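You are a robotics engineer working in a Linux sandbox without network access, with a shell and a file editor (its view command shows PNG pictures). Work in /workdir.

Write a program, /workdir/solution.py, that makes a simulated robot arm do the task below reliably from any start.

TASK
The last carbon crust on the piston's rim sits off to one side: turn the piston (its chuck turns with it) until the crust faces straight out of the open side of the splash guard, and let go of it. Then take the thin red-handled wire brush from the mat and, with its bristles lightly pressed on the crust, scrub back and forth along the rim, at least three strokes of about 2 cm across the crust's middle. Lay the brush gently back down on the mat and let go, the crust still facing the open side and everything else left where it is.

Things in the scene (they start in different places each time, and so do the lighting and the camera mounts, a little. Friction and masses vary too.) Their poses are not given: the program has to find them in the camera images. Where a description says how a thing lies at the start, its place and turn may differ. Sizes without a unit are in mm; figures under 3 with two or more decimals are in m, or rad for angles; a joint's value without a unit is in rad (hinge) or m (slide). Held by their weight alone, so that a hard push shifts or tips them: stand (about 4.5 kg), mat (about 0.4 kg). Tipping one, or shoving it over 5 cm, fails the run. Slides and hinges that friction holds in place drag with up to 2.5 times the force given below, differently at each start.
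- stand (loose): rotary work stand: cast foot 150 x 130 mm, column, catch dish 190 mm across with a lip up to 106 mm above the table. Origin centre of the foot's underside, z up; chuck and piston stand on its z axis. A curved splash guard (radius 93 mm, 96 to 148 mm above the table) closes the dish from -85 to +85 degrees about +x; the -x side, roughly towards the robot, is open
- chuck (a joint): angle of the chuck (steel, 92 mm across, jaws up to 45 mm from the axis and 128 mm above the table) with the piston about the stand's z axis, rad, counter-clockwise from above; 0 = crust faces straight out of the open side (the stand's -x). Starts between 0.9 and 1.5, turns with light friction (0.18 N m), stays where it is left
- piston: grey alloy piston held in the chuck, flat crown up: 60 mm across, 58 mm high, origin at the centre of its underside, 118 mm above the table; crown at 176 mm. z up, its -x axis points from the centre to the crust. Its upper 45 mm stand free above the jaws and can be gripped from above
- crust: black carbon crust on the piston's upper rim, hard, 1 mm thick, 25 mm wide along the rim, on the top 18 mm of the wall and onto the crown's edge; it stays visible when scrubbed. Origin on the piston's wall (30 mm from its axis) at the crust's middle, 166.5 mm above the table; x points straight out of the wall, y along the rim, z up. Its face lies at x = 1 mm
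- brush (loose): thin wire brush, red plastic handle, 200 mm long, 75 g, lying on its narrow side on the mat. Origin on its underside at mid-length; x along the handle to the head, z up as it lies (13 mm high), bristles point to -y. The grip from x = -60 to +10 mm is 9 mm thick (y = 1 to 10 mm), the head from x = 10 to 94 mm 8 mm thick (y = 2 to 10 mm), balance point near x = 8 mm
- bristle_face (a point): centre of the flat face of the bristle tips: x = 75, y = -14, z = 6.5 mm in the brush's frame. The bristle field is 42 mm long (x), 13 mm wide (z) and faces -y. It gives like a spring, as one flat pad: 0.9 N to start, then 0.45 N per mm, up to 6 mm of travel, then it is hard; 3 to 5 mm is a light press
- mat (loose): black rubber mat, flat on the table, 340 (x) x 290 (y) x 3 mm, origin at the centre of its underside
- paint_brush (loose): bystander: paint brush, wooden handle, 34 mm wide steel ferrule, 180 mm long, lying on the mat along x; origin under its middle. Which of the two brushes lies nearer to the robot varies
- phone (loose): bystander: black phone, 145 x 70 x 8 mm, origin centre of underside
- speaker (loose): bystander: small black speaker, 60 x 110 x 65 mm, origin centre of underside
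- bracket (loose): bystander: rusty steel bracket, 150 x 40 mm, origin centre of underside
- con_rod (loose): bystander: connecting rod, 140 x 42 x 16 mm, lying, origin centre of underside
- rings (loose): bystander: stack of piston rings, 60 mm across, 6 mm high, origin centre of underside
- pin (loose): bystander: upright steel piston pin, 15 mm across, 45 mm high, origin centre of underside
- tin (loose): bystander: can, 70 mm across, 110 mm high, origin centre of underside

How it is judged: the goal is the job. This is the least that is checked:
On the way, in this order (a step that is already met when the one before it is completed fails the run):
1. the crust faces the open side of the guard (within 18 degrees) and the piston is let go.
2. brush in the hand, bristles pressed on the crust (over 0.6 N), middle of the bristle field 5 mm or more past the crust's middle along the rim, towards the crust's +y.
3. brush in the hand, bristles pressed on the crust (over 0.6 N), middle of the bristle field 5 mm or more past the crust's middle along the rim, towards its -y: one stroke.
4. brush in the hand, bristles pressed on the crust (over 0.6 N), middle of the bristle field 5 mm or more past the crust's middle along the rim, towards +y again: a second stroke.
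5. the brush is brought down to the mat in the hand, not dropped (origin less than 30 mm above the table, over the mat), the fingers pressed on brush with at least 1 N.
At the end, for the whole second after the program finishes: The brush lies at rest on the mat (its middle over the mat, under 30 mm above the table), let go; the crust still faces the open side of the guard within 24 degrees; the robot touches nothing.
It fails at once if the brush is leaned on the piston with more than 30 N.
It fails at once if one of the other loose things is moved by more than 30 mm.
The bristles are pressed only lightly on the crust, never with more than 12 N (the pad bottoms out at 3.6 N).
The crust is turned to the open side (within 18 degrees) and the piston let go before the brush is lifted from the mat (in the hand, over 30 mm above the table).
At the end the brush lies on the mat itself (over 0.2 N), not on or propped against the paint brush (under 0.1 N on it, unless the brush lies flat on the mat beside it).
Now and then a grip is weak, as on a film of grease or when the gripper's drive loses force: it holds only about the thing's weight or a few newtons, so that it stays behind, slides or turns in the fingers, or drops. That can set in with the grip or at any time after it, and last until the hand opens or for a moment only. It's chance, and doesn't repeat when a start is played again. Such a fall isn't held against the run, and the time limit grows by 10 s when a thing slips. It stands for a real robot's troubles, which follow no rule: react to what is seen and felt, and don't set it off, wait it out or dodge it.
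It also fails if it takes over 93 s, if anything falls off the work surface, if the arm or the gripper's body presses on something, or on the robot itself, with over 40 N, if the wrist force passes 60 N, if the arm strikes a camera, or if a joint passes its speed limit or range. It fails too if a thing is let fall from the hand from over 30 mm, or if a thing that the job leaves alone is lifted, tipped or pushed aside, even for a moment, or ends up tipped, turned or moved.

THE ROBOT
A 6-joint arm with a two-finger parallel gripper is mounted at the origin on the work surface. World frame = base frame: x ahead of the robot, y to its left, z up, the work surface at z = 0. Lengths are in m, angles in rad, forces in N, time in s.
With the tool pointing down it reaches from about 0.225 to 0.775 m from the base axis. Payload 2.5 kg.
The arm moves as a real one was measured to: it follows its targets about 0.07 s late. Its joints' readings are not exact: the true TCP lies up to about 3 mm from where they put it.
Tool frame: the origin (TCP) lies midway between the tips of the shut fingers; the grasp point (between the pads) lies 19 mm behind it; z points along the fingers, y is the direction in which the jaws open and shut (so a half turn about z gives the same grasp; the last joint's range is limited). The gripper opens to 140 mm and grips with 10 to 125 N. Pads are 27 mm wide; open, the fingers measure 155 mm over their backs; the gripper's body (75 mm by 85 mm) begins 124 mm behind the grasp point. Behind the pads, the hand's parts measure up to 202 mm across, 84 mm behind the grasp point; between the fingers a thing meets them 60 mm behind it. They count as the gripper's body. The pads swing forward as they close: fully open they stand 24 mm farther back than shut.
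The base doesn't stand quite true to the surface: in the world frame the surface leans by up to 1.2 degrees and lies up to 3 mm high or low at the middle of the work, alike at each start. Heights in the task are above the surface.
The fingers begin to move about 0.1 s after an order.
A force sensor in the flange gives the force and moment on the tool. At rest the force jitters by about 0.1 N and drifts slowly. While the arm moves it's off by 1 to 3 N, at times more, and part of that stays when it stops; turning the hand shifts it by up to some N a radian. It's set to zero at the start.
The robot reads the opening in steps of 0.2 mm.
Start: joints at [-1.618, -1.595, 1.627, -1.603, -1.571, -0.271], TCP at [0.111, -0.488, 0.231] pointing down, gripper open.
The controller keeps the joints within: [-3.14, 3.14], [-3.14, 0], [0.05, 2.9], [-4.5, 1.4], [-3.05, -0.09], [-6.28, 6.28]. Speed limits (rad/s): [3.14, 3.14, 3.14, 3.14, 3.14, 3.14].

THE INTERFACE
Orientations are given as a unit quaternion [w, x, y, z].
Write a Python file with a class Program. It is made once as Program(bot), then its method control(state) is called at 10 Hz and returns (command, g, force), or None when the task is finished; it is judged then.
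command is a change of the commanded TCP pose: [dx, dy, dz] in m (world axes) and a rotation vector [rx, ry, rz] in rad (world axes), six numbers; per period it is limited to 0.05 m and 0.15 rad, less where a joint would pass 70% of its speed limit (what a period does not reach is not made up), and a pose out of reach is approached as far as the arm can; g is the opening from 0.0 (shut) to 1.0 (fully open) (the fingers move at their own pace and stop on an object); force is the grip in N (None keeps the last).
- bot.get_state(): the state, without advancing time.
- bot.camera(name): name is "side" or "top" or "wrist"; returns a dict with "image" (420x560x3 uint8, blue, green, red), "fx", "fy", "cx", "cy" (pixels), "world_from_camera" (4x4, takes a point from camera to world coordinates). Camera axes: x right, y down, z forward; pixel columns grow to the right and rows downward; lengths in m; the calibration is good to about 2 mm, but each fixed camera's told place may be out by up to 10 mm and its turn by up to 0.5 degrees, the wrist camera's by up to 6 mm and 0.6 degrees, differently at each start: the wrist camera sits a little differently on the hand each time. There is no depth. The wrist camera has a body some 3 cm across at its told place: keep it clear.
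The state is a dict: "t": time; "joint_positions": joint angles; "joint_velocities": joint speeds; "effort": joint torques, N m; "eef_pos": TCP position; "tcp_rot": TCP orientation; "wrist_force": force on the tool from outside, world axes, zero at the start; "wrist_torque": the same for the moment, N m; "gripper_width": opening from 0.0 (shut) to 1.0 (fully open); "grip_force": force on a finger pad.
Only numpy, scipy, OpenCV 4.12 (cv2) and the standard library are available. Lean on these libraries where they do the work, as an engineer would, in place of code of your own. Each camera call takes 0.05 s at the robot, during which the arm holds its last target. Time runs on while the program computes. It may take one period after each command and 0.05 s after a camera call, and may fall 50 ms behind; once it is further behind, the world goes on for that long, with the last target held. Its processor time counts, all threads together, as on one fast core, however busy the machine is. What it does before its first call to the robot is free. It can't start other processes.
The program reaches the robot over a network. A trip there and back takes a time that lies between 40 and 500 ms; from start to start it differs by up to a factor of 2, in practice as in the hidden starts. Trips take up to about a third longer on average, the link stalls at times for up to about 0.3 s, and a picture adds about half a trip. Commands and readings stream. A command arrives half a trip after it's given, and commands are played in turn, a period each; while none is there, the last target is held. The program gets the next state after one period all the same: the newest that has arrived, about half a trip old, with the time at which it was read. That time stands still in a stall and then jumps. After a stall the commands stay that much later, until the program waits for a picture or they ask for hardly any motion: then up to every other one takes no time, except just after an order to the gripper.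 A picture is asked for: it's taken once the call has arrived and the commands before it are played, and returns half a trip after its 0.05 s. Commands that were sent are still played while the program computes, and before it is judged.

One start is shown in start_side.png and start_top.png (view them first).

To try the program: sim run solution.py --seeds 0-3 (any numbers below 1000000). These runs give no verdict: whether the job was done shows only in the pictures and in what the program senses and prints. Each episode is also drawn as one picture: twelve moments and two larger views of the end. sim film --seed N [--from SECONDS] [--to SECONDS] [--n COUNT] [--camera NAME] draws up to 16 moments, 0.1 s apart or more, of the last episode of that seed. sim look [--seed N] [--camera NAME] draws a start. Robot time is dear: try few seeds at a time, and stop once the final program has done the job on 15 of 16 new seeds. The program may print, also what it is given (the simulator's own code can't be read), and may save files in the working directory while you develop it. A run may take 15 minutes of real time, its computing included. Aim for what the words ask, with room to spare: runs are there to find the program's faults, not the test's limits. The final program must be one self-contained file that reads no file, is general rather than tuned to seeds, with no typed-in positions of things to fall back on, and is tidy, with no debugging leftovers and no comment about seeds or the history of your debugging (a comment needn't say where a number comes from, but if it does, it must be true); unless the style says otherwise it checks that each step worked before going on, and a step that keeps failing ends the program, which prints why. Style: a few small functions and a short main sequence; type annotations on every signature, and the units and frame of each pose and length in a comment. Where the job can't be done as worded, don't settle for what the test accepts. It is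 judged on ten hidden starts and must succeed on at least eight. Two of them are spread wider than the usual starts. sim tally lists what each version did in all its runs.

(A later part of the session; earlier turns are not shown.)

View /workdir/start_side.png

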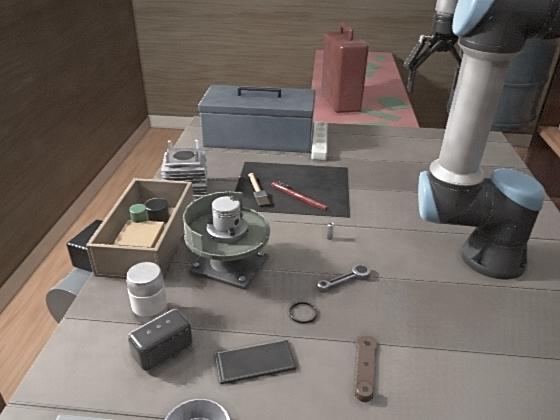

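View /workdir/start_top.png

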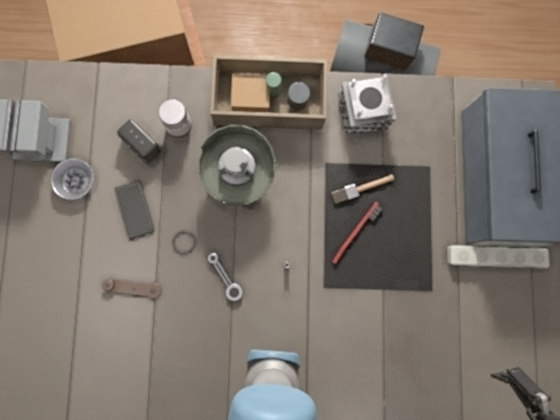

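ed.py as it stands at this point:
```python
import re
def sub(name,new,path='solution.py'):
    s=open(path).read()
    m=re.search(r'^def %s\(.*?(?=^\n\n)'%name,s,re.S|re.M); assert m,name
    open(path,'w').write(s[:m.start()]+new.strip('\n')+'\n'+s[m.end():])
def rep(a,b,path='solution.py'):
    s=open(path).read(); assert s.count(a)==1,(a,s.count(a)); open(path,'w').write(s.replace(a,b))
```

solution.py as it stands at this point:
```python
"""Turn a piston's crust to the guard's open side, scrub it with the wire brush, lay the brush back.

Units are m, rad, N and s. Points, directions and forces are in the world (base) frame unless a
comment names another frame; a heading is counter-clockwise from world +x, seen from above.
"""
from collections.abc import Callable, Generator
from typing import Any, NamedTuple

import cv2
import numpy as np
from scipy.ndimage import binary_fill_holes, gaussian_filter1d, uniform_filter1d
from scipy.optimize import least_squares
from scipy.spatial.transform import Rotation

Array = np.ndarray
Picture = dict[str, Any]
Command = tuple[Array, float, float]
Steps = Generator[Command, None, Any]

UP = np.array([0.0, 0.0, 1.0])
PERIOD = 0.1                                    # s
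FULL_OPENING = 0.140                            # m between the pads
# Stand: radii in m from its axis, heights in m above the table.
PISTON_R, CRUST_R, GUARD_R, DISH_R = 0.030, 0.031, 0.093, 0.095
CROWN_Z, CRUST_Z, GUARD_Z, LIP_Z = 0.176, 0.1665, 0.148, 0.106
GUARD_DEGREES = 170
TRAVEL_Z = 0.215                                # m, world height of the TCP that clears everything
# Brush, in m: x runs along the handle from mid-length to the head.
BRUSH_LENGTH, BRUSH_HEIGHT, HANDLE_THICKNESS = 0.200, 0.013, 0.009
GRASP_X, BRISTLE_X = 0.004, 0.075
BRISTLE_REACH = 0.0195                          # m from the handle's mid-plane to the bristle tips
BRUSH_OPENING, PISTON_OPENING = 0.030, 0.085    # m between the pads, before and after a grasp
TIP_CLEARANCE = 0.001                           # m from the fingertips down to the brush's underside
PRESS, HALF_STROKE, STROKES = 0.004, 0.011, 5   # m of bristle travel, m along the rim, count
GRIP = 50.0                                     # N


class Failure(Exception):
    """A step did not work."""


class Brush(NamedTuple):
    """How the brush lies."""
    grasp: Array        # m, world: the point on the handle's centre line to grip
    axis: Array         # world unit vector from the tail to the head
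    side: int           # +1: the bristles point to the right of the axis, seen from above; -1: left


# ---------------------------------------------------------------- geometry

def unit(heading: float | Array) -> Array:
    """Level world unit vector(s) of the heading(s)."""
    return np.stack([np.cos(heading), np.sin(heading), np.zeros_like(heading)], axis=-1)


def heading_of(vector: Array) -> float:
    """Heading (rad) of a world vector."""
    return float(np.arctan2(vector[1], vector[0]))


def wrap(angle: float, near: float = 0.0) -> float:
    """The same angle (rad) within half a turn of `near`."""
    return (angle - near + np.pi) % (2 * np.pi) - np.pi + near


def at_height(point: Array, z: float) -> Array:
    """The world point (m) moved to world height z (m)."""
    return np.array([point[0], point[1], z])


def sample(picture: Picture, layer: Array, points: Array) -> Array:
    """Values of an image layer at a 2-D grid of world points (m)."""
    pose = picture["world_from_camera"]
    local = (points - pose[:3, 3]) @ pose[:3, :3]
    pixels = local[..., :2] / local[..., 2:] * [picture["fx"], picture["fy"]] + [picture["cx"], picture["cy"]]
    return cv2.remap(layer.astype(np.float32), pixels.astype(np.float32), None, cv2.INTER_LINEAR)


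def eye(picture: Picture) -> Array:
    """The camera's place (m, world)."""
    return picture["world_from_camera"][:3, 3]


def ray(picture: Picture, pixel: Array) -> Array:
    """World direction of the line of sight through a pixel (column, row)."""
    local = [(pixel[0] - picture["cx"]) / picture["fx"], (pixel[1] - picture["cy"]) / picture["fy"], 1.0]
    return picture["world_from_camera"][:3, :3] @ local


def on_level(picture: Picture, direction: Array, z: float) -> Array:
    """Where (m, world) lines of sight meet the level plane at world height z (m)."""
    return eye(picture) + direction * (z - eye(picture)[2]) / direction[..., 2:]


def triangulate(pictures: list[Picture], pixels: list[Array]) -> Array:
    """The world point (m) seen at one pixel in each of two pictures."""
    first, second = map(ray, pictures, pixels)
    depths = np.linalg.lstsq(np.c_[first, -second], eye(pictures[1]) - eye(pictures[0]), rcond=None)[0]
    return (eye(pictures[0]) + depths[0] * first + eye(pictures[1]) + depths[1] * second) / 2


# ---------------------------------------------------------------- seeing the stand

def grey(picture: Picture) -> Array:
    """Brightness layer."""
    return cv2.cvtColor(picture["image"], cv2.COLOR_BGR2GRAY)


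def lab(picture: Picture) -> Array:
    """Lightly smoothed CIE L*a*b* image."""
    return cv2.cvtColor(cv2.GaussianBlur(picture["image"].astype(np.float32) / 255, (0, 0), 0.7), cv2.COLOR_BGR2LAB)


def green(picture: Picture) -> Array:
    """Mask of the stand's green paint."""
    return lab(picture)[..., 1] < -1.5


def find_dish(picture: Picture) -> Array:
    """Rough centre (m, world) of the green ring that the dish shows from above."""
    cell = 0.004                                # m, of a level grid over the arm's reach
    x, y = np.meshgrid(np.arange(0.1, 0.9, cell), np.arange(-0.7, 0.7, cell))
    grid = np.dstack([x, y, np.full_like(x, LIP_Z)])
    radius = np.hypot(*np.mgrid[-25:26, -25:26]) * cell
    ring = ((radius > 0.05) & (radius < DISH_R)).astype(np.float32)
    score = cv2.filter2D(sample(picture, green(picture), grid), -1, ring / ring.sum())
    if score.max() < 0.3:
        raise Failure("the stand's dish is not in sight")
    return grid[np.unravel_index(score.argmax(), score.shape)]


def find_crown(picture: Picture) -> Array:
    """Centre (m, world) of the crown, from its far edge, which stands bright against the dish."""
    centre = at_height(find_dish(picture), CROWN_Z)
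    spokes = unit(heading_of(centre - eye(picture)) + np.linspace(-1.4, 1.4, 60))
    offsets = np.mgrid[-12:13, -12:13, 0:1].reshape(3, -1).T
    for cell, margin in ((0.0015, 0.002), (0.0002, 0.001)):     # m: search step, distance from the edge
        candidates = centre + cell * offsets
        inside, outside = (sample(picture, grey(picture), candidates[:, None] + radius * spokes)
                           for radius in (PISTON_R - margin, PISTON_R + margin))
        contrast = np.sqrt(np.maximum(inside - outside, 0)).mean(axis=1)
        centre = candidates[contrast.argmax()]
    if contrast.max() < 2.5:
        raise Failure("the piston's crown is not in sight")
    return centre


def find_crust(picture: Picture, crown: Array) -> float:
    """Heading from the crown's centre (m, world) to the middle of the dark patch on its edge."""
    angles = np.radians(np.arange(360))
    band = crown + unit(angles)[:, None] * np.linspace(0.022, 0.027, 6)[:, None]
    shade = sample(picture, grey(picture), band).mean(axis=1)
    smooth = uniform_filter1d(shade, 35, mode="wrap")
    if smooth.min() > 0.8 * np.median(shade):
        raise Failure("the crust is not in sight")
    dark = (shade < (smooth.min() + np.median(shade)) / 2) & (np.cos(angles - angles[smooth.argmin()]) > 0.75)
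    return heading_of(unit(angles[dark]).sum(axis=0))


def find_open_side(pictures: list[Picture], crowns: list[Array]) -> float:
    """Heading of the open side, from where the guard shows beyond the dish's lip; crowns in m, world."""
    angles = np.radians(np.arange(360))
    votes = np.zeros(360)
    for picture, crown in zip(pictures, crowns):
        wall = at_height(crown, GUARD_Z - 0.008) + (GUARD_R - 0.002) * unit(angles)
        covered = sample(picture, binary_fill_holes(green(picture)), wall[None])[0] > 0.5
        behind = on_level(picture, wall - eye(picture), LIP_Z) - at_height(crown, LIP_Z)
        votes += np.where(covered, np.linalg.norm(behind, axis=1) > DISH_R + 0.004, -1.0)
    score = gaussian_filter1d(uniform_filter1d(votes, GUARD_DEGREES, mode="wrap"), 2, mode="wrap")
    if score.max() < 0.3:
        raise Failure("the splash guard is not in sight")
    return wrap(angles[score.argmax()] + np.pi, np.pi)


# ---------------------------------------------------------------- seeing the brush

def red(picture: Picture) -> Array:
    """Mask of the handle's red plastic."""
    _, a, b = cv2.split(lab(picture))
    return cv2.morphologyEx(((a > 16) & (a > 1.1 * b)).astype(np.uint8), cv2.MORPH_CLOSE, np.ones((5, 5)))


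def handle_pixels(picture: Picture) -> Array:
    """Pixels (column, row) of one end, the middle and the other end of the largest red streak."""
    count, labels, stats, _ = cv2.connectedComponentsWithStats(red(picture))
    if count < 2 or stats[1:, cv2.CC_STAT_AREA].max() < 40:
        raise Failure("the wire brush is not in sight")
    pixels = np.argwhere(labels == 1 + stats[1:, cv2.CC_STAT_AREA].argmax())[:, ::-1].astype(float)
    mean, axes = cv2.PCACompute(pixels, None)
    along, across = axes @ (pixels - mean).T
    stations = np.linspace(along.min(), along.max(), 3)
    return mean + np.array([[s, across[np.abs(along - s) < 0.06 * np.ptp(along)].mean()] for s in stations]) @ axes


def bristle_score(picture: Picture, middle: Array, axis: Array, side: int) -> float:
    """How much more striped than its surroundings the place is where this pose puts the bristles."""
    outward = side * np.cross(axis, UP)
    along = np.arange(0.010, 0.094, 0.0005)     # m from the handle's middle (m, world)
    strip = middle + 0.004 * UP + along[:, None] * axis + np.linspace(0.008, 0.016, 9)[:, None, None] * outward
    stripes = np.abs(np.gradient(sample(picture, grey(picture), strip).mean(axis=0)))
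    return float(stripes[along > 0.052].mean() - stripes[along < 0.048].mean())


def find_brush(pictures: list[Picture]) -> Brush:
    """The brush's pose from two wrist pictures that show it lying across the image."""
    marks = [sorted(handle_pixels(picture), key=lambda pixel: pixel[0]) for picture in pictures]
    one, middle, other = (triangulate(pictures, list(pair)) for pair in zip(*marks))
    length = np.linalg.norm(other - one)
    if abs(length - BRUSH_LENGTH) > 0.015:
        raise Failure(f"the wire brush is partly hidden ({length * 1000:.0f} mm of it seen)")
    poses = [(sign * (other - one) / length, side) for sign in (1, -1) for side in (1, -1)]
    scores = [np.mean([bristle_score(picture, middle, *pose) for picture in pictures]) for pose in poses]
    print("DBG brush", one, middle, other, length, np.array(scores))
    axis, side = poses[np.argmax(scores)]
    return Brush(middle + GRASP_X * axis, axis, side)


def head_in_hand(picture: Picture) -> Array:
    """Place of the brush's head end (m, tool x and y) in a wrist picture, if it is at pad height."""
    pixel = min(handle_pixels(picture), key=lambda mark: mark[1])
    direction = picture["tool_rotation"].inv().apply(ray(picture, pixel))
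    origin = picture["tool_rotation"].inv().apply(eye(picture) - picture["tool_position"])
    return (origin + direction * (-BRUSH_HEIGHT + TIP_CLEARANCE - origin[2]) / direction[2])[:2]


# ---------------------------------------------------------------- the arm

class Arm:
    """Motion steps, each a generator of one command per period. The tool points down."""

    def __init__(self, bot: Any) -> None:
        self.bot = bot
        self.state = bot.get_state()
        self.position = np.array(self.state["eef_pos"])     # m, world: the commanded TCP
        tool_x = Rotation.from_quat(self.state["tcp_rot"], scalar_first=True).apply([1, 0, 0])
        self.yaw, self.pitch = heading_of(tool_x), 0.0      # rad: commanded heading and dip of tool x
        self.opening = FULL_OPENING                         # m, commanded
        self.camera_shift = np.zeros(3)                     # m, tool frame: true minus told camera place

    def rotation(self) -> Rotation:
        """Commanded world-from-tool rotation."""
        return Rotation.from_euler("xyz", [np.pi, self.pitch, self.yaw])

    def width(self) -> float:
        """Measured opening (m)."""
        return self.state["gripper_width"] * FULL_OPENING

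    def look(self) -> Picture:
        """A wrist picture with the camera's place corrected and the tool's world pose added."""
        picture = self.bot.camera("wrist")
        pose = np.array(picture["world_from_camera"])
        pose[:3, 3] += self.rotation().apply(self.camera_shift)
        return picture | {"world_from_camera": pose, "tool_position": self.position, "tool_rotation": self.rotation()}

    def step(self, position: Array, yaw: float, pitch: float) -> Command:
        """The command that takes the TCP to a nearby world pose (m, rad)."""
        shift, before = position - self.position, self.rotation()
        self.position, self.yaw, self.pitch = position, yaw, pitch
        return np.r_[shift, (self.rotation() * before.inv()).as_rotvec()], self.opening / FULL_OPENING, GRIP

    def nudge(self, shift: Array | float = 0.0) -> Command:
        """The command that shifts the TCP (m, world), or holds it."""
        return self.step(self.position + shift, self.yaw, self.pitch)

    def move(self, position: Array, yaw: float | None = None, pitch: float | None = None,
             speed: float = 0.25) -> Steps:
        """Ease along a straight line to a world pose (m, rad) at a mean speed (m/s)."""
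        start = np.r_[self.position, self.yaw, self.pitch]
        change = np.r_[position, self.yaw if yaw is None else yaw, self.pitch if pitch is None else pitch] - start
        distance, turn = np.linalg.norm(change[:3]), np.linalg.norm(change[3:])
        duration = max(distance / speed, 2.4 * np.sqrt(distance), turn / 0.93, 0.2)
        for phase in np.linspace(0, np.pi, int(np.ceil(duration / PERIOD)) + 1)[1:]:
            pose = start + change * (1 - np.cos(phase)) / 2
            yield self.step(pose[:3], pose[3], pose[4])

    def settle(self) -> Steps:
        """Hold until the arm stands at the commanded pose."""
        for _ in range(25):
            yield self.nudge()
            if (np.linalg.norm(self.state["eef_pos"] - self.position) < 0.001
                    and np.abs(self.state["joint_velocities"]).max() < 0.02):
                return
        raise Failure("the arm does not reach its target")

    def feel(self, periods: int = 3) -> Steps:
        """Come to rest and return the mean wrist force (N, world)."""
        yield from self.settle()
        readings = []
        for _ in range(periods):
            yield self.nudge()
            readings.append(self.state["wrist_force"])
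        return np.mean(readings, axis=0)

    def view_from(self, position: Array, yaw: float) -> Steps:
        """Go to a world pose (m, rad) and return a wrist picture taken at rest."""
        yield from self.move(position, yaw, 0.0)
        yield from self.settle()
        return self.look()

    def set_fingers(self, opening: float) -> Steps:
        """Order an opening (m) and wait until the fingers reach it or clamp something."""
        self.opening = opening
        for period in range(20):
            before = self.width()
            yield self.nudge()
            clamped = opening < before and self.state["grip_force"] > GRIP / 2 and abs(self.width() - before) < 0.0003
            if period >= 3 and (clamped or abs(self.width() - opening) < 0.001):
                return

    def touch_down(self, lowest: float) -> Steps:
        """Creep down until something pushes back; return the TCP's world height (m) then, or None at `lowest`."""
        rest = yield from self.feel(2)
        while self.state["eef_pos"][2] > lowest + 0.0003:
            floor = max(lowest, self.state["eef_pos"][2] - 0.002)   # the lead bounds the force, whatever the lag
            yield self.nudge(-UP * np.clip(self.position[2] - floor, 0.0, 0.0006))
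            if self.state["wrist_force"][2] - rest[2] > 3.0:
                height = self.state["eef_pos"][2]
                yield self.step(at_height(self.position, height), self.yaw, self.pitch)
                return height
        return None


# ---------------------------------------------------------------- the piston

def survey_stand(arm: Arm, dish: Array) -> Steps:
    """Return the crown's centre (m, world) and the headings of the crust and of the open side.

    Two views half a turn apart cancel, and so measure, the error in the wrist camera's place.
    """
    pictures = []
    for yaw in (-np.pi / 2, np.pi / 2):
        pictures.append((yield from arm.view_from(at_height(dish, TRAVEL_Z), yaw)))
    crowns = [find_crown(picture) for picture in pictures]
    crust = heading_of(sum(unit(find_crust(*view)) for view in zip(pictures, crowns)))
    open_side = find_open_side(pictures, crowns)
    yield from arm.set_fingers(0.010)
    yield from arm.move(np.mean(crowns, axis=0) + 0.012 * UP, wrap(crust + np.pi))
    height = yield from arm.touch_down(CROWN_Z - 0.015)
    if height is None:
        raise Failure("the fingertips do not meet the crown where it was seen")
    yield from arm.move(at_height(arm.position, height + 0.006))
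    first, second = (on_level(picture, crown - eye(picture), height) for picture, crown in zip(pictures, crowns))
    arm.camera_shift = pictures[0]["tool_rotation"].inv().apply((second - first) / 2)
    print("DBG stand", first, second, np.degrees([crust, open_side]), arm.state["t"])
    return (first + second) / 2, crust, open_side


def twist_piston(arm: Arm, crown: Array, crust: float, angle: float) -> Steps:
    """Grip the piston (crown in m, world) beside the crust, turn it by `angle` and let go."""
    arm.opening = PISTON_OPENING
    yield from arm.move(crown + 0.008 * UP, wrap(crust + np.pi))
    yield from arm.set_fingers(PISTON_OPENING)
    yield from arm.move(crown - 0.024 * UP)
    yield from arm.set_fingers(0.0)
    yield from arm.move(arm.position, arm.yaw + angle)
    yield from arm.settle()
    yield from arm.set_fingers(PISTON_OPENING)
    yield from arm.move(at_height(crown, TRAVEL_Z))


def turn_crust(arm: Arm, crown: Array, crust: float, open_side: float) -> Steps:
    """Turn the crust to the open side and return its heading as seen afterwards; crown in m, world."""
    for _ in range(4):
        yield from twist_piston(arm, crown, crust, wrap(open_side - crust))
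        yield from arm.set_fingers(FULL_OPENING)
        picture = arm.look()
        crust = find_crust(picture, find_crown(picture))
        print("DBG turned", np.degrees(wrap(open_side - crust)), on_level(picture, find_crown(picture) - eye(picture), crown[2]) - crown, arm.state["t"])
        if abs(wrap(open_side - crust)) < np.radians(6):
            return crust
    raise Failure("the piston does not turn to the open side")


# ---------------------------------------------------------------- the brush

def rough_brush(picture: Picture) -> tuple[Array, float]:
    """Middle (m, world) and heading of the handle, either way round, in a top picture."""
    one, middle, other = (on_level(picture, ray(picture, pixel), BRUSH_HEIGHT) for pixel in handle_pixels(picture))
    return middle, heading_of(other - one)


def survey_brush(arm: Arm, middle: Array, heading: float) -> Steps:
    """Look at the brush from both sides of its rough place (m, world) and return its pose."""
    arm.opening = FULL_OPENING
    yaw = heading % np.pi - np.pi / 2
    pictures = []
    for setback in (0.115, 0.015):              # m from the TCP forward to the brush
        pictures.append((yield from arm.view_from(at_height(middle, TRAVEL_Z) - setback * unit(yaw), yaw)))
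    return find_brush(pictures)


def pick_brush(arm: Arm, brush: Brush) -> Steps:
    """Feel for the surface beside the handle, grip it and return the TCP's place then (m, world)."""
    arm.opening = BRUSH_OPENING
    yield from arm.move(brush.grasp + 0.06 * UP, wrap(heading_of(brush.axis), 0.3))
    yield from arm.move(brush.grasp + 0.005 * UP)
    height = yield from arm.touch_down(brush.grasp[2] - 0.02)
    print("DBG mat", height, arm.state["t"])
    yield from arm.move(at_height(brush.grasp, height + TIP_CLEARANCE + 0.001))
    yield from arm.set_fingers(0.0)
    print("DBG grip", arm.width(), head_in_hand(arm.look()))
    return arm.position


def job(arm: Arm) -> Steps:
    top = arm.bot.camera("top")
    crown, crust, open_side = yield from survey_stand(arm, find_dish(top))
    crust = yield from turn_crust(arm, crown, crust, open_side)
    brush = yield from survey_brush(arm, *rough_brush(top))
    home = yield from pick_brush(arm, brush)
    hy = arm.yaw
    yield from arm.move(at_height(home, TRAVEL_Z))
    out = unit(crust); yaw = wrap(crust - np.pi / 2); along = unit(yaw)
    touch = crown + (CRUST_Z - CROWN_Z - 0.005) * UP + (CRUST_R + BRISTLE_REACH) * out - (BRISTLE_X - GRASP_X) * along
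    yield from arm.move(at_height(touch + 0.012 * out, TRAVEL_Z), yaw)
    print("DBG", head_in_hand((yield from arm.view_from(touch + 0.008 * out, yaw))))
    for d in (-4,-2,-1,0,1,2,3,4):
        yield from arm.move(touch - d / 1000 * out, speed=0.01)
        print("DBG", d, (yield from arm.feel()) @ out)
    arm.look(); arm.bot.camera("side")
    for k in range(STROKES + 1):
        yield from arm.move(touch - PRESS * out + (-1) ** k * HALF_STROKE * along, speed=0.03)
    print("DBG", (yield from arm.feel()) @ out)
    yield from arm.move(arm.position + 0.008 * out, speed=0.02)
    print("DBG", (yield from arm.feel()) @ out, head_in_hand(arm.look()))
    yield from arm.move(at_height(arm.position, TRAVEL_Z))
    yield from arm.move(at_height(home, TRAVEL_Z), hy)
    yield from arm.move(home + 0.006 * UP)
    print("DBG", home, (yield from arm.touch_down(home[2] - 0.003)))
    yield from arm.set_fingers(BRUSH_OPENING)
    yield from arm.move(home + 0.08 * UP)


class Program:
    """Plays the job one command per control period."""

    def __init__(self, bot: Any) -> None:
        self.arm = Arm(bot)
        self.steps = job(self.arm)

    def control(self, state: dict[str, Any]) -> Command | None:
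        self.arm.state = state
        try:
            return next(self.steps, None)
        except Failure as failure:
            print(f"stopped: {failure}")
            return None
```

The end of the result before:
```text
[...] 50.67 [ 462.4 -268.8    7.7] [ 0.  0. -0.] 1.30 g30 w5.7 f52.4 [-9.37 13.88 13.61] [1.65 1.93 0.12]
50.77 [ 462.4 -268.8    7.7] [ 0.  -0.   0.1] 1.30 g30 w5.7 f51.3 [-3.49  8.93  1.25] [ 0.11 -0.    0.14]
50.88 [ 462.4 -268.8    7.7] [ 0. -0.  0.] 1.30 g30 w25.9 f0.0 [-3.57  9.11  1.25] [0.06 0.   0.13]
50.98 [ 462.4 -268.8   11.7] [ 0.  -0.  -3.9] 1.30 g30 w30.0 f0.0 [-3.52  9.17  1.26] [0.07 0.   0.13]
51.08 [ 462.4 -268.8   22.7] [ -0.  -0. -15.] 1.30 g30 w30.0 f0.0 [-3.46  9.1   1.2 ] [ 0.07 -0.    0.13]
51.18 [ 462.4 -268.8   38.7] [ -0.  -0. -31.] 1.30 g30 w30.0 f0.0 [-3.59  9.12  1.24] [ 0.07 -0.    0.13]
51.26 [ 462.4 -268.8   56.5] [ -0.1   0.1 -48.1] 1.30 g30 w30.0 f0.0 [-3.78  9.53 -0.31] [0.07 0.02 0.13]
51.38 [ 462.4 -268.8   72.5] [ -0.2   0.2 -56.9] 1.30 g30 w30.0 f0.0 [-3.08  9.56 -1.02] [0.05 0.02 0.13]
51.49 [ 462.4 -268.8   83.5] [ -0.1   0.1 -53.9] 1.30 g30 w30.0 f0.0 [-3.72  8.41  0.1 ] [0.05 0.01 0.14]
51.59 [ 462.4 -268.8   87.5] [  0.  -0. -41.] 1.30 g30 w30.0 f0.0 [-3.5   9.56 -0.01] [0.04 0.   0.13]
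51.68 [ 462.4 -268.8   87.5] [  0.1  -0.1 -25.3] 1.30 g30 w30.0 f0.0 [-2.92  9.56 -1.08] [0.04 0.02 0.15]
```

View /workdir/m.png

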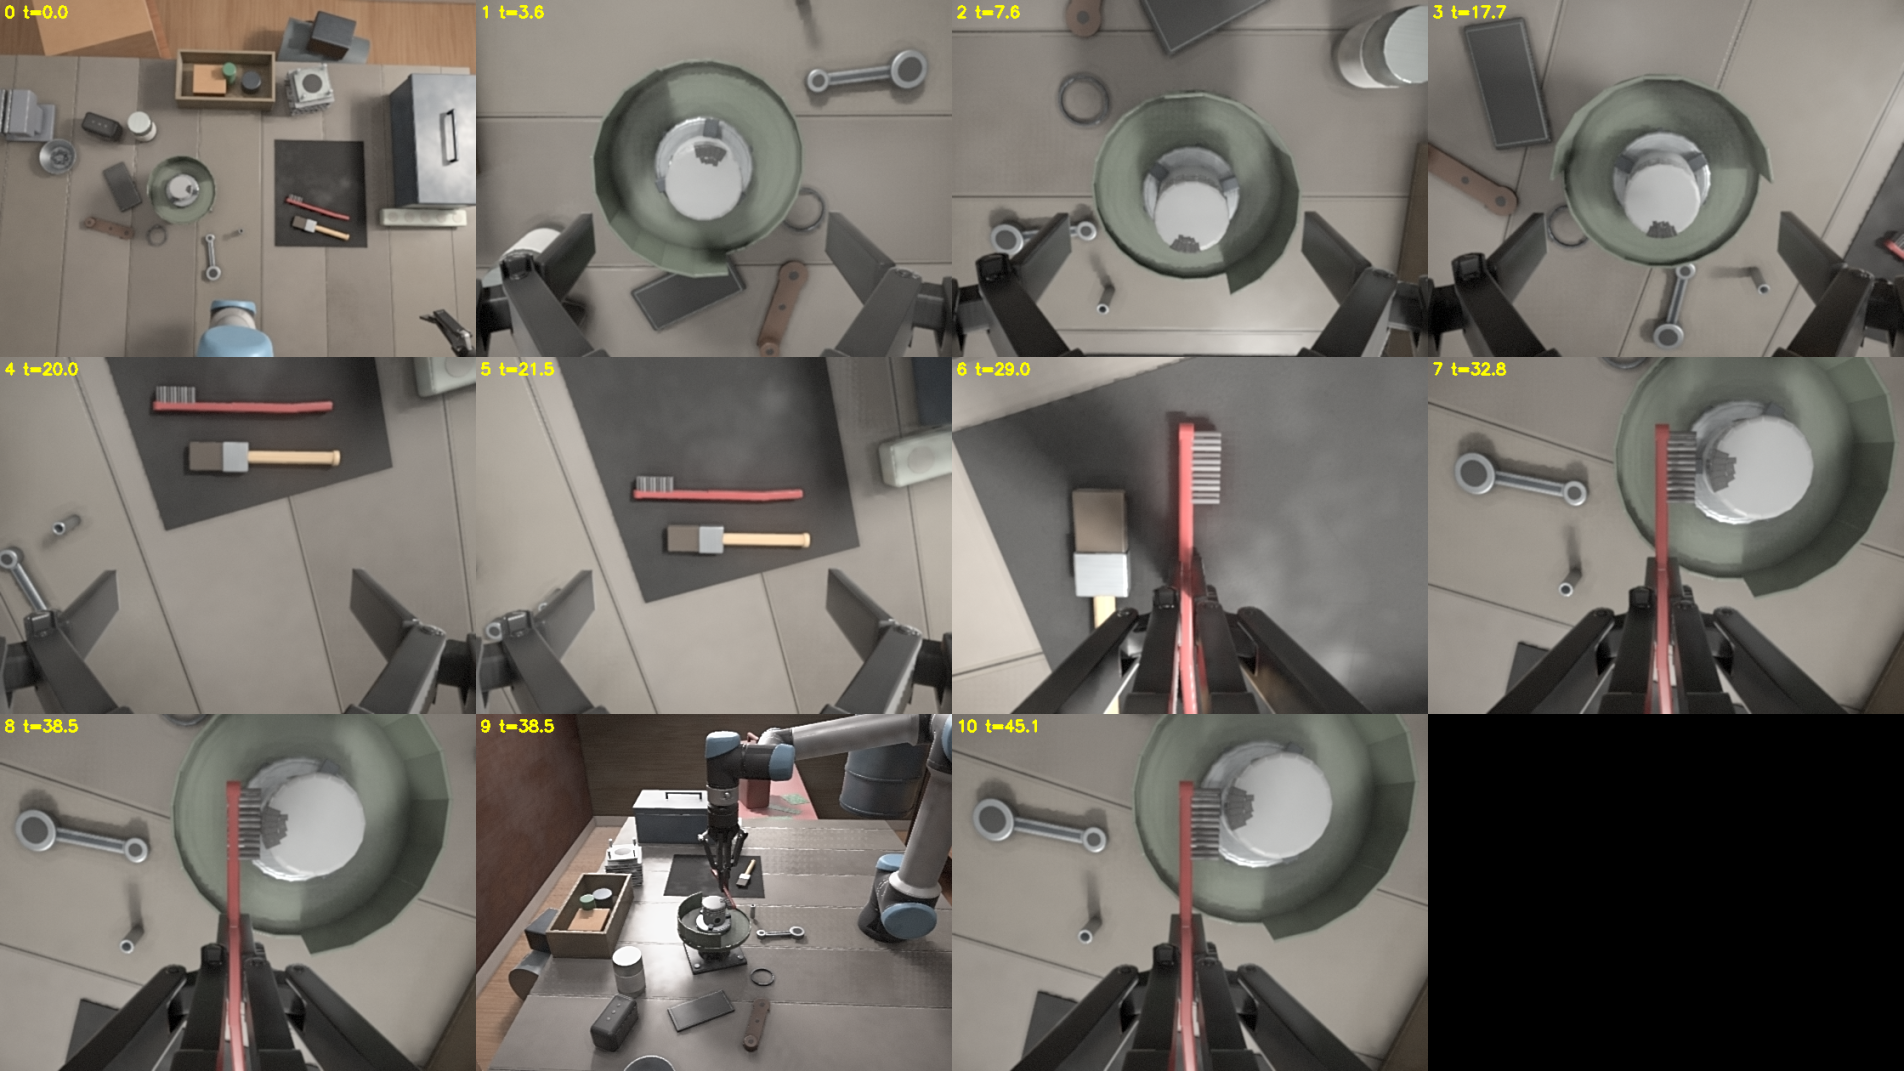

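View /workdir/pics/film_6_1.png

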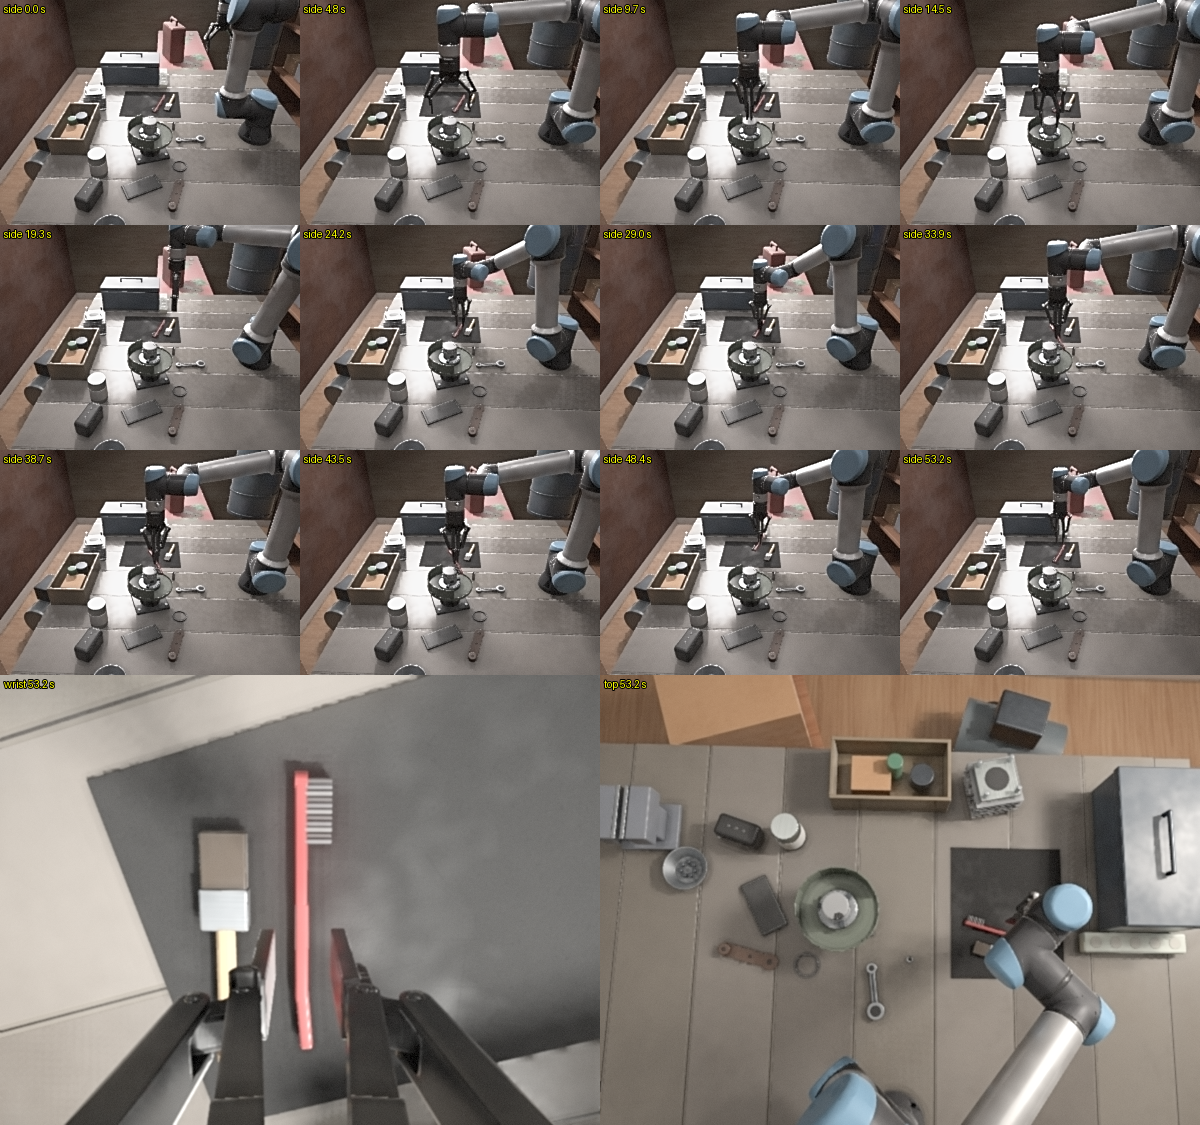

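```bash
cd /workdir; python3 - <<'E'
from ed import *
s=open('solution.py').read()
i=s.index('def head_in_hand'); 
s=s[:i]+'''def rough_brush(picture: Picture) -> tuple[Array, float]:
    """Middle (m, world) and heading, either way round, of a handle that lies near table height."""
    one, middle, other = (on_level(picture, ray(picture, pixel), BRUSH_HEIGHT) for pixel in handle_pixels(picture))
    if not 0.7 < np.linalg.norm(other - one) / BRUSH_LENGTH < 1.2:
        raise Failure("the wire brush is not in full sight")
    return middle, heading_of(other - one)


def bristles_in_hand(picture: Picture, side: int) -> tuple[Array, float]:
    """Centre of the bristle face (m, tool frame), if it is at pad height, and the tuft rows per m seen there."""
    view = picture | {"world_from_camera": picture["tool_from_camera"]}
    tip = on_level(view, ray(view, min(handle_pixels(view), key=lambda pixel: pixel[1])), HELD_Z)
    face = tip + [BRISTLE_X - BRUSH_LENGTH / 2, side * BRISTLE_REACH, 0.0]
    cell = 0.00025                              # m between samples along the bristle field
    x, y = np.meshgrid(np.arange(-0.018, 0.018, cell), -side * np.linspace(0.007, 0.012, 6))
    shade = sample(view, grey(view), face + np.dstack([x, y, np.zeros_like(x)])).mean(axis=0)
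    rows_per_m, power = periodogram(np.gradient(shade), 1 / cell, "hann", nfft=16384)
    return face, rows_per_m[power.argmax()]


# ---------------------------------------------------------------- the arm

class Arm:
    """Motion steps, each a generator of one command per period. The tool points down."""

    def __init__(self, bot: Any) -> None:
        self.bot = bot
        self.state = bot.get_state()
        self.position = np.array(self.state["eef_pos"])     # m, world: the commanded TCP
        self.parking = self.position                        # m, world: out of the top camera's way
        tool_x = Rotation.from_quat(self.state["tcp_rot"], scalar_first=True).apply([1, 0, 0])
        self.yaw, self.pitch = heading_of(tool_x), 0.0      # rad: commanded heading and dip of tool x
        self.opening = FULL_OPENING                         # m, commanded
        self.camera_shift = np.zeros(3)                     # m, tool frame: true minus told camera place

    def rotation(self) -> Rotation:
        """Commanded world-from-tool rotation."""
        return Rotation.from_euler("xyz", [np.pi, self.pitch, self.yaw])

    def width(self) -> float:
        """Measured opening (m)."""
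        return self.state["gripper_width"] * FULL_OPENING

    def has_brush(self) -> bool:
        """Whether something as thin as the handle keeps the closed fingers apart."""
        return self.opening == 0.0 and 0.002 < self.width() < 0.025

    def look(self) -> Picture:
        """A wrist picture with the camera's place corrected and its pose in the tool frame (m) added."""
        picture = self.bot.camera("wrist")
        tool = np.eye(4)
        tool[:3, :3], tool[:3, 3] = self.rotation().as_matrix(), self.position
        mount = np.linalg.solve(tool, picture["world_from_camera"])
        mount[:3, 3] += self.camera_shift
        return picture | {"world_from_camera": tool @ mount, "tool_from_camera": mount}

    def step(self, position: Array, yaw: float, pitch: float) -> Command:
        """The command that takes the TCP to a nearby world pose (m, rad)."""
        shift, before = position - self.position, self.rotation()
        self.position, self.yaw, self.pitch = position, yaw, pitch
        return np.r_[shift, (self.rotation() * before.inv()).as_rotvec()], self.opening / FULL_OPENING, GRIP

    def nudge(self, shift: Array | float = 0.0) -> Command:
        """The command that shifts the TCP (m, world), or holds it."""
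        return self.step(self.position + shift, self.yaw, self.pitch)

    def move(self, position: Array, yaw: float | None = None, pitch: float | None = None,
             speed: float = 0.25) -> Steps:
        """Ease along a straight line to a world pose (m, rad) at no more than a mean speed (m/s)."""
        start = np.r_[self.position, self.yaw, self.pitch]
        change = np.r_[position, self.yaw if yaw is None else yaw, self.pitch if pitch is None else pitch] - start
        distance = np.linalg.norm(change[:3])
        wrist_turn = change[3] - wrap(heading_of(position) - heading_of(self.position))
        turn = max(np.linalg.norm(change[3:]), abs(wrist_turn))
        duration = max(distance / speed, 2.4 * np.sqrt(distance), turn / TURN_RATE, 2 * PERIOD)
        for phase in np.linspace(0, np.pi, int(np.ceil(duration / PERIOD)) + 1)[1:]:
            pose = start + change * (1 - np.cos(phase)) / 2
            yield self.step(pose[:3], pose[3], pose[4])

    def rise(self) -> Steps:
        """Go straight up to the travel height."""
        yield from self.move(at_height(self.position, TRAVEL_Z))

    def settle(self) -> Steps:
        """Hold until the arm stands at the commanded pose; the tolerance grows, as a load deflects the arm."""
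        for tolerance in np.arange(0.0, 0.005, 0.0002):     # m
            yield self.nudge()
            if (np.linalg.norm(self.state["eef_pos"] - self.position) < tolerance
                    and np.abs(self.state["joint_velocities"]).max() < 0.02):
                return
        raise Failure("the arm does not reach its target")

    def feel(self, reading: str) -> Steps:
        """Come to rest and return the mean "wrist_force" (N) or "wrist_torque" (N m), in world axes."""
        yield from self.settle()
        values = []
        for _ in range(3):
            yield self.nudge()
            values.append(self.state[reading])
        return np.mean(values, axis=0)

    def view_from(self, position: Array, yaw: float | None = None) -> Steps:
        """Go to a world pose (m, rad) and return a wrist picture taken at rest."""
        yield from self.move(position, yaw)
        yield from self.settle()
        return self.look()

    def set_fingers(self, opening: float) -> Steps:
        """Order an opening (m) and wait until the fingers reach it or clamp something."""
        self.opening = opening
        for _ in range(15):
            yield self.nudge()
            if abs(self.width() - opening) < 0.001 or (opening == 0.0 and self.state["grip_force"] > 0.8 * GRIP):
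                return

    def touch_down(self, lowest: float) -> Steps:
        """Creep down to world height `lowest` (m); return the height (m) where something pushed back, or None."""
        rest = (yield from self.feel("wrist_force"))[2]
        for _ in range(150):
            height, push = self.state["eef_pos"][2], self.state["wrist_force"][2] - rest
            if push > TOUCH_FORCE:
                yield self.nudge((height - self.position[2]) * UP)
                return height
            if height < lowest + 0.0004:
                break
            rest += 0.1 * push                              # follows the sensor's drift
            floor = max(lowest, height - TOUCH_LEAD)
            yield self.nudge(-UP * np.clip(self.position[2] - floor, 0.0, TOUCH_LEAD / 3))
        return None


# ---------------------------------------------------------------- turning the piston

def touch_crown(arm: Arm, crown: Array, yaw: float) -> Steps:
    """Return the world height (m) at which the fingertips meet the crown seen at `crown` (m, world)."""
    arm.opening = 0.010
    yield from arm.move(crown + 0.012 * UP, yaw)
    yield from arm.set_fingers(arm.opening)
    height = yield from arm.touch_down(crown[2] - 0.015)
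    if height is None:
        raise Failure("the fingertips do not meet the crown where it was seen")
    yield from arm.move(at_height(crown, height + 0.008))
    return height


def survey_stand(arm: Arm, dish: Array) -> Steps:
    """From above the dish (m, world), find the crown's centre (m, world) and the crust's and open side's headings.

    Two views half a turn apart cancel, and so measure, the error in the wrist camera's place.
    """
    pictures = []
    for yaw in (-np.pi / 2, np.pi / 2):
        pictures.append((yield from arm.view_from(at_height(dish, TRAVEL_Z), yaw)))
    tool_from_world = arm.rotation().inv()
    crowns = [find_crown(picture) for picture in pictures]
    crust = heading_of(sum(unit(find_crust(*view)) for view in zip(pictures, crowns)))
    open_side = find_open_side(pictures, crowns)
    height = yield from touch_crown(arm, np.mean(crowns, axis=0), wrap(crust + np.pi))
    first, second = (on_level(picture, crown - eye(picture), height) for picture, crown in zip(pictures, crowns))
    if np.linalg.norm(first - second) > 0.025:
        raise Failure("the two views of the piston disagree")
    arm.camera_shift = tool_from_world.apply((first - second) / 2)
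    print("DBG stand", (first + second) / 2, arm.camera_shift, np.degrees([crust, open_side, wrap(crust - open_side)]), arm.state["t"])
    return (first + second) / 2, crust, open_side


def twist_piston(arm: Arm, crown: Array, crust: float, angle: float) -> Steps:
    """Grip the piston (crown in m, world) on both sides of the crust, turn it by `angle` (rad) and let go."""
    arm.opening = PISTON_OPENING
    yield from arm.move(crown + 0.008 * UP, wrap(crust + np.pi))
    yield from arm.set_fingers(PISTON_OPENING)
    yield from arm.move(crown - 0.024 * UP)
    yield from arm.settle()
    yield from arm.set_fingers(0.0)
    yield from arm.move(arm.position, arm.yaw + angle)
    yield from arm.settle()
    yield from arm.set_fingers(PISTON_OPENING)


def turn_crust(arm: Arm, crown: Array, crust: float, open_side: float) -> Steps:
    """Turn the crust to the open side and return its heading as seen afterwards; crown in m, world."""
    for _ in range(TRIES):
        yield from twist_piston(arm, crown, crust, wrap(open_side - crust))
        crust = find_crust((yield from arm.view_from(at_height(crown, TRAVEL_Z))), crown)
        print("DBG turned", np.degrees(wrap(open_side - crust)).round(1), arm.state["t"])
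        if abs(wrap(open_side - crust)) < FACING_TOLERANCE:
            return crust
    raise Failure("the piston does not turn to the open side")


# ---------------------------------------------------------------- handling the brush

def survey_brush(arm: Arm, middle: Array, heading: float) -> Steps:
    """Look at the brush from both sides of its rough place (m, world) and return its pose."""
    arm.opening = FULL_OPENING
    yaw = heading % np.pi - np.pi / 2
    pictures = []
    for setback in (0.115, 0.015):              # m from the TCP forward to the brush
        pictures.append((yield from arm.view_from(at_height(middle, TRAVEL_Z) - setback * unit(yaw), yaw)))
    return find_brush(pictures)


def grip_brush(arm: Arm, brush: Brush) -> Steps:
    """Feel for the surface beside the handle, grip the handle at its balance point and return the hold."""
    dip = -np.arcsin(brush.axis[2]) if abs(brush.axis[2]) > 0.05 else 0.0
    arm.opening = BRUSH_OPENING
    yield from arm.move(at_height(brush.grasp, TRAVEL_Z), wrap(heading_of(brush.axis), arm.yaw), dip)
    yield from arm.move(brush.grasp + 0.003 * UP)
    height = yield from arm.touch_down(brush.grasp[2] - 0.017)
    if height is not None:
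        yield from arm.move(at_height(brush.grasp, height + TIP_CLEARANCE))
    yield from arm.set_fingers(0.0)
    print("DBG grip", height, arm.width(), arm.state["grip_force"], arm.state["t"])
    return Hold(arm.position, arm.yaw, brush.side, *bristles_in_hand(arm.look(), brush.side))


def check_grip(arm: Arm) -> None:
    """Raise Slip unless the fingers clamp the handle firmly."""
    if not arm.has_brush():
        raise Slip("the brush is not in the hand")
    if arm.state["grip_force"] < GRIP / 2:
        raise Slip("the grip is weak")


def check_hold(arm: Arm, hold: Hold, picture: Picture) -> Array:
    """Return the bristle face's centre (m, tool frame); raise Slip if the brush has shifted too far to be used."""
    check_grip(arm)
    try:
        face, rows_per_m = bristles_in_hand(picture, hold.side)
    except Failure:
        raise Slip("the brush has swung out of sight") from None
    face[2] += (face[2] - picture["tool_from_camera"][2, 3]) * (rows_per_m / hold.rows_per_m - 1)
    print("DBG hold", face * 1000, (face - hold.face) * 1000, round(rows_per_m, 1), arm.state["t"])
    if np.any(np.abs(face - hold.face) > HOLD_TOLERANCE):
        raise Slip("the brush has shifted in the fingers")
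    return face


def lay_down(arm: Arm, home: Hold, sag: float) -> Steps:
    """Lower the brush to where it was first gripped and let go; it may hang up to `sag` (m) lower than then."""
    if np.linalg.norm((arm.position - home.position)[:2]) > 0.02:
        yield from arm.rise()
        yield from arm.move(at_height(home.position, TRAVEL_Z), home.yaw, 0.0)
        yield from arm.move(home.position + (0.025 + 3 * sag) * UP)
    if not arm.has_brush():
        return
    yield from arm.move(home.position + (0.002 + sag) * UP, speed=0.04)
    yield from arm.touch_down(home.position[2])
    yield from arm.set_fingers(BRUSH_OPENING)


def seek_brush(arm: Arm) -> Steps:
    """Withdraw the empty hand and return the brush's rough middle (m, world) and heading."""
    yield from arm.set_fingers(BRUSH_OPENING)
    yield from arm.rise()
    arm.opening = FULL_OPENING
    yield from arm.move(arm.position, pitch=0.0)
    yield from arm.set_fingers(FULL_OPENING)
    with suppress(Failure):
        return rough_brush(arm.look())
    yield from arm.move(arm.parking, speed=0.35)
    return rough_brush(arm.bot.camera("top"))


# ---------------------------------------------------------------- scrubbing

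def bristle_force(torque: Array, outward: Array) -> float:
    """Push (N) on the bristles along `outward`, from the change in wrist torque (N m), the steadier reading."""
    return float(torque @ np.cross(outward, UP)) / SENSOR_LEVER


def press_bristles(arm: Arm, touching: Array, outward: Array, free_torque: Array) -> Steps:
    """Press lightly, going in from the TCP place (m, world) at which the bristles should just touch."""
    depth = PRESS
    for _ in range(3):
        yield from arm.move(touching - depth * outward, speed=0.015)
        force = bristle_force((yield from arm.feel("wrist_torque")) - free_torque, outward)
        print("DBG press", depth, round(force, 2))
        missing = PRESS - (force - BRISTLE_PRELOAD) / BRISTLE_STIFFNESS
        if abs(missing) < 0.0008:
            return
        depth += np.clip(missing, -0.002, 0.002)
    raise Slip("the bristles do not bear lightly on the crust")


def stroke_rim(arm: Arm, outward: Array, free_torque: Array) -> Steps:
    """Stroke to and fro about the present place for as long as the bristles stay lightly pressed."""
    middle = arm.position
    F = []  # DBG
    for stroke in range(STROKES + 1):
        for command in arm.move(middle + (-1) ** stroke * HALF_STROKE * unit(arm.yaw), speed=0.03):
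            yield command
            F.append(bristle_force(arm.state["wrist_torque"] - free_torque, outward))  # DBG
            if not BRISTLE_PRELOAD < bristle_force(arm.state["wrist_torque"] - free_torque, outward) < HARD_PRESS:
                raise Slip("the bristles lost their light press on the crust")
    print("DBG strokes", np.round([min(F), max(F)], 2))
    yield from arm.settle()


def scrub(arm: Arm, hold: Hold, crown: Array, crust: float) -> Steps:
    """Carry the brush to the crust, scrub it, back off and return the crust's heading; crown in m, world."""
    outward, yaw = unit(crust), wrap(crust - hold.side * np.pi / 2)
    target = crown + CRUST_R * outward + (CRUST_Z - CROWN_Z) * UP       # m, world: middle of the crust's face
    tool = Rotation.from_euler("xz", [np.pi, yaw])
    clear = target + STANDOFF * outward - tool.apply(hold.face)         # m, world: TCP with the bristles free
    check_grip(arm)
    check_hold(arm, hold, (yield from arm.view_from(arm.position + 0.02 * UP)))
    yield from arm.rise()
    check_grip(arm)
    yield from arm.move(at_height(clear, TRAVEL_Z), yaw, 0.0)
    check_grip(arm)
    face = check_hold(arm, hold, (yield from arm.view_from(clear)))
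    face[1] = hold.side * BRISTLE_REACH         # the pads centre the handle better than the camera sees it
    free_torque = yield from arm.feel("wrist_torque")
    try:
        yield from press_bristles(arm, target - tool.apply(face), outward, free_torque)
        yield from stroke_rim(arm, outward, free_torque)
    except Slip:
        yield from arm.move(clear)
        raise
    picture = yield from arm.view_from(clear)
    check_hold(arm, hold, picture)
    return find_crust(picture, crown)


# ---------------------------------------------------------------- the job

def use_brush(arm: Arm, place: tuple[Array, float], crown: Array, crust: float) -> Steps:
    """Fetch the brush from its rough place (m, world; heading), scrub and lay it back, gripping anew after a slip.

    Returns the crust's heading after the scrub; crown in m, world.
    """
    home, scrubbed_crust = None, None
    for _ in range(TRIES):
        brush = yield from survey_brush(arm, *place)
        hold = yield from grip_brush(arm, brush)
        home, sag = home or hold, HOLD_TOLERANCE[2]
        try:
            if scrubbed_crust is None:
                scrubbed_crust = yield from scrub(arm, hold, crown, crust)
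        except Slip as slip:
            print(f"gripping again: {slip}")
            print("DBG", arm.state["t"], arm.width(), arm.state["grip_force"])
            sag = BRUSH_HEIGHT
        if arm.has_brush():
            yield from lay_down(arm, home, sag)
        laid = arm.opening > 0.0
        place = yield from seek_brush(arm)
        print("DBG lies", place[0] - home.position, np.degrees(wrap(2 * (place[1] - home.yaw)) / 2).round(1), arm.state["t"])
        if scrubbed_crust is not None and laid and np.linalg.norm((place[0] - home.position)[:2]) < 0.04:
            return scrubbed_crust
    raise Failure("the brush keeps slipping")


def job(arm: Arm) -> Steps:
    """The main sequence."""
    top = arm.bot.camera("top")
    dish, brush_place = find_dish(top), rough_brush(top)
    crown, crust, open_side = yield from survey_stand(arm, dish)
    crust = yield from turn_crust(arm, crown, crust, open_side)
    crust = yield from use_brush(arm, brush_place, crown, crust)
    if abs(wrap(crust - open_side)) > 2 * FACING_TOLERANCE:
        raise Failure("the scrubbing turned the crust away from the open side")
    print(f"done: the crust is {np.degrees(abs(wrap(crust - open_side))):.0f} degrees from the open side")


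'''+s[s.index('class Program'):]
i=s.index('UP = np'); j=s.index('# ---------------------------------------------------------------- geometry')
s=s[:i]+'''UP = np.array([0.0, 0.0, 1.0])
TRIES = 4

# Robot.
PERIOD = 0.1                                    # s
TURN_RATE = 0.93                                # rad/s, mean over a move
TRAVEL_Z = 0.215                                # m, world height of the TCP that clears everything
FULL_OPENING = 0.140                            # m between the pads
BRUSH_OPENING, PISTON_OPENING = 0.030, 0.085    # m between the pads, before and after a grasp
GRIP = 50.0                                     # N
TOUCH_FORCE = 2.5                               # N
TOUCH_LEAD = 0.0016                             # m a creeping target may lead the TCP, which bounds the force
SENSOR_LEVER = 0.315                            # m along tool z from the force sensor to the held brush

# Stand: radii in m from its axis, heights in m above the table.
PISTON_R, CRUST_R, GUARD_R, DISH_R = 0.030, 0.031, 0.093, 0.095
CROWN_Z, CRUST_Z, GUARD_Z, LIP_Z = 0.176, 0.1665, 0.148, 0.106
GUARD_DEGREES = 170
FACING_TOLERANCE = np.radians(6)

# Brush.
BRUSH_LENGTH, BRUSH_HEIGHT = 0.200, 0.013       # m
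GRASP_X, BRISTLE_X = 0.004, 0.075               # m along the handle from mid-length towards the head
BRISTLE_REACH = 0.0195                          # m from the handle's mid-plane to the bristle tips
BRISTLE_PRELOAD, BRISTLE_STIFFNESS = 0.9, 450   # N, N/m
TIP_CLEARANCE = 0.002                           # m the fingertips are raised off the mat before they close
HELD_Z = -0.005                                 # m, tool z of the held handle's centre line
HOLD_TOLERANCE = (0.006, 0.003, 0.004)          # m, tool x, y, z: how far the held brush may shift

# Scrubbing.
STANDOFF, PRESS = 0.012, 0.004                  # m of gap before the press, m of bristle travel in it
HALF_STROKE, STROKES = 0.011, 5                 # m along the rim to either side, count
HARD_PRESS = 6.0                                # N


class Failure(Exception):
    """A step did not work and the job cannot go on."""


class Slip(Exception):
    """The brush has to be gripped anew."""


class Brush(NamedTuple):
    """How the brush lies."""
    grasp: Array        # m, world: the point on the handle's centre line to grip
    axis: Array         # world unit vector from the tail to the head
    side: int           # +1: the bristles point to the right of the axis, seen from above; -1: left


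class Hold(NamedTuple):
    """The hand and the brush at the moment of gripping."""
    position: Array     # m, world: the TCP
    yaw: float          # rad: heading of tool x, which points to the head
    side: int           # sign of the bristles' direction along tool y
    face: Array         # m, tool frame: centre of the bristle face
    rows_per_m: float   # apparent density of the tuft rows, which grows with their distance from the camera


'''+s[j:]
s=s.replace('from collections.abc import Callable, Generator\n','from collections.abc import Generator\nfrom contextlib import suppress\n').replace('from scipy.optimize import least_squares','from scipy.signal import periodogram')
open('solution.py','w').write(s)
E
cat > t4.py <<'E'
from solution import *
import pickle,sys
np.set_printoptions(precision=4,suppress=True)
def fix(c):
    tool=np.eye(4);tool[:3,:3]=c['tool_rotation'].as_matrix();tool[:3,3]=c['tool_position']
    m=np.linalg.solve(tool,c['world_from_camera']);m[:3,3]+=c['shift']
    return c|dict(world_from_camera=tool@m,tool_from_camera=m)
if __name__=='__main__':
  P,L=pickle.load(open(f'd/r_85705.pkl','rb'))
  for i in (6,7,8,10): print(bristles_in_hand(fix(P[i]),1))
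E
python3 t4.py
```

```text
(array([ 0.0719,  0.0191, -0.005 ]), np.float64(250.244140625))
(array([ 0.071 ,  0.0191, -0.005 ]), np.float64(255.615234375))
(array([ 0.071 ,  0.0183, -0.005 ]), np.float64(254.8828125))
(array([ 0.071 ,  0.0191, -0.005 ]), np.float64(256.591796875))
```

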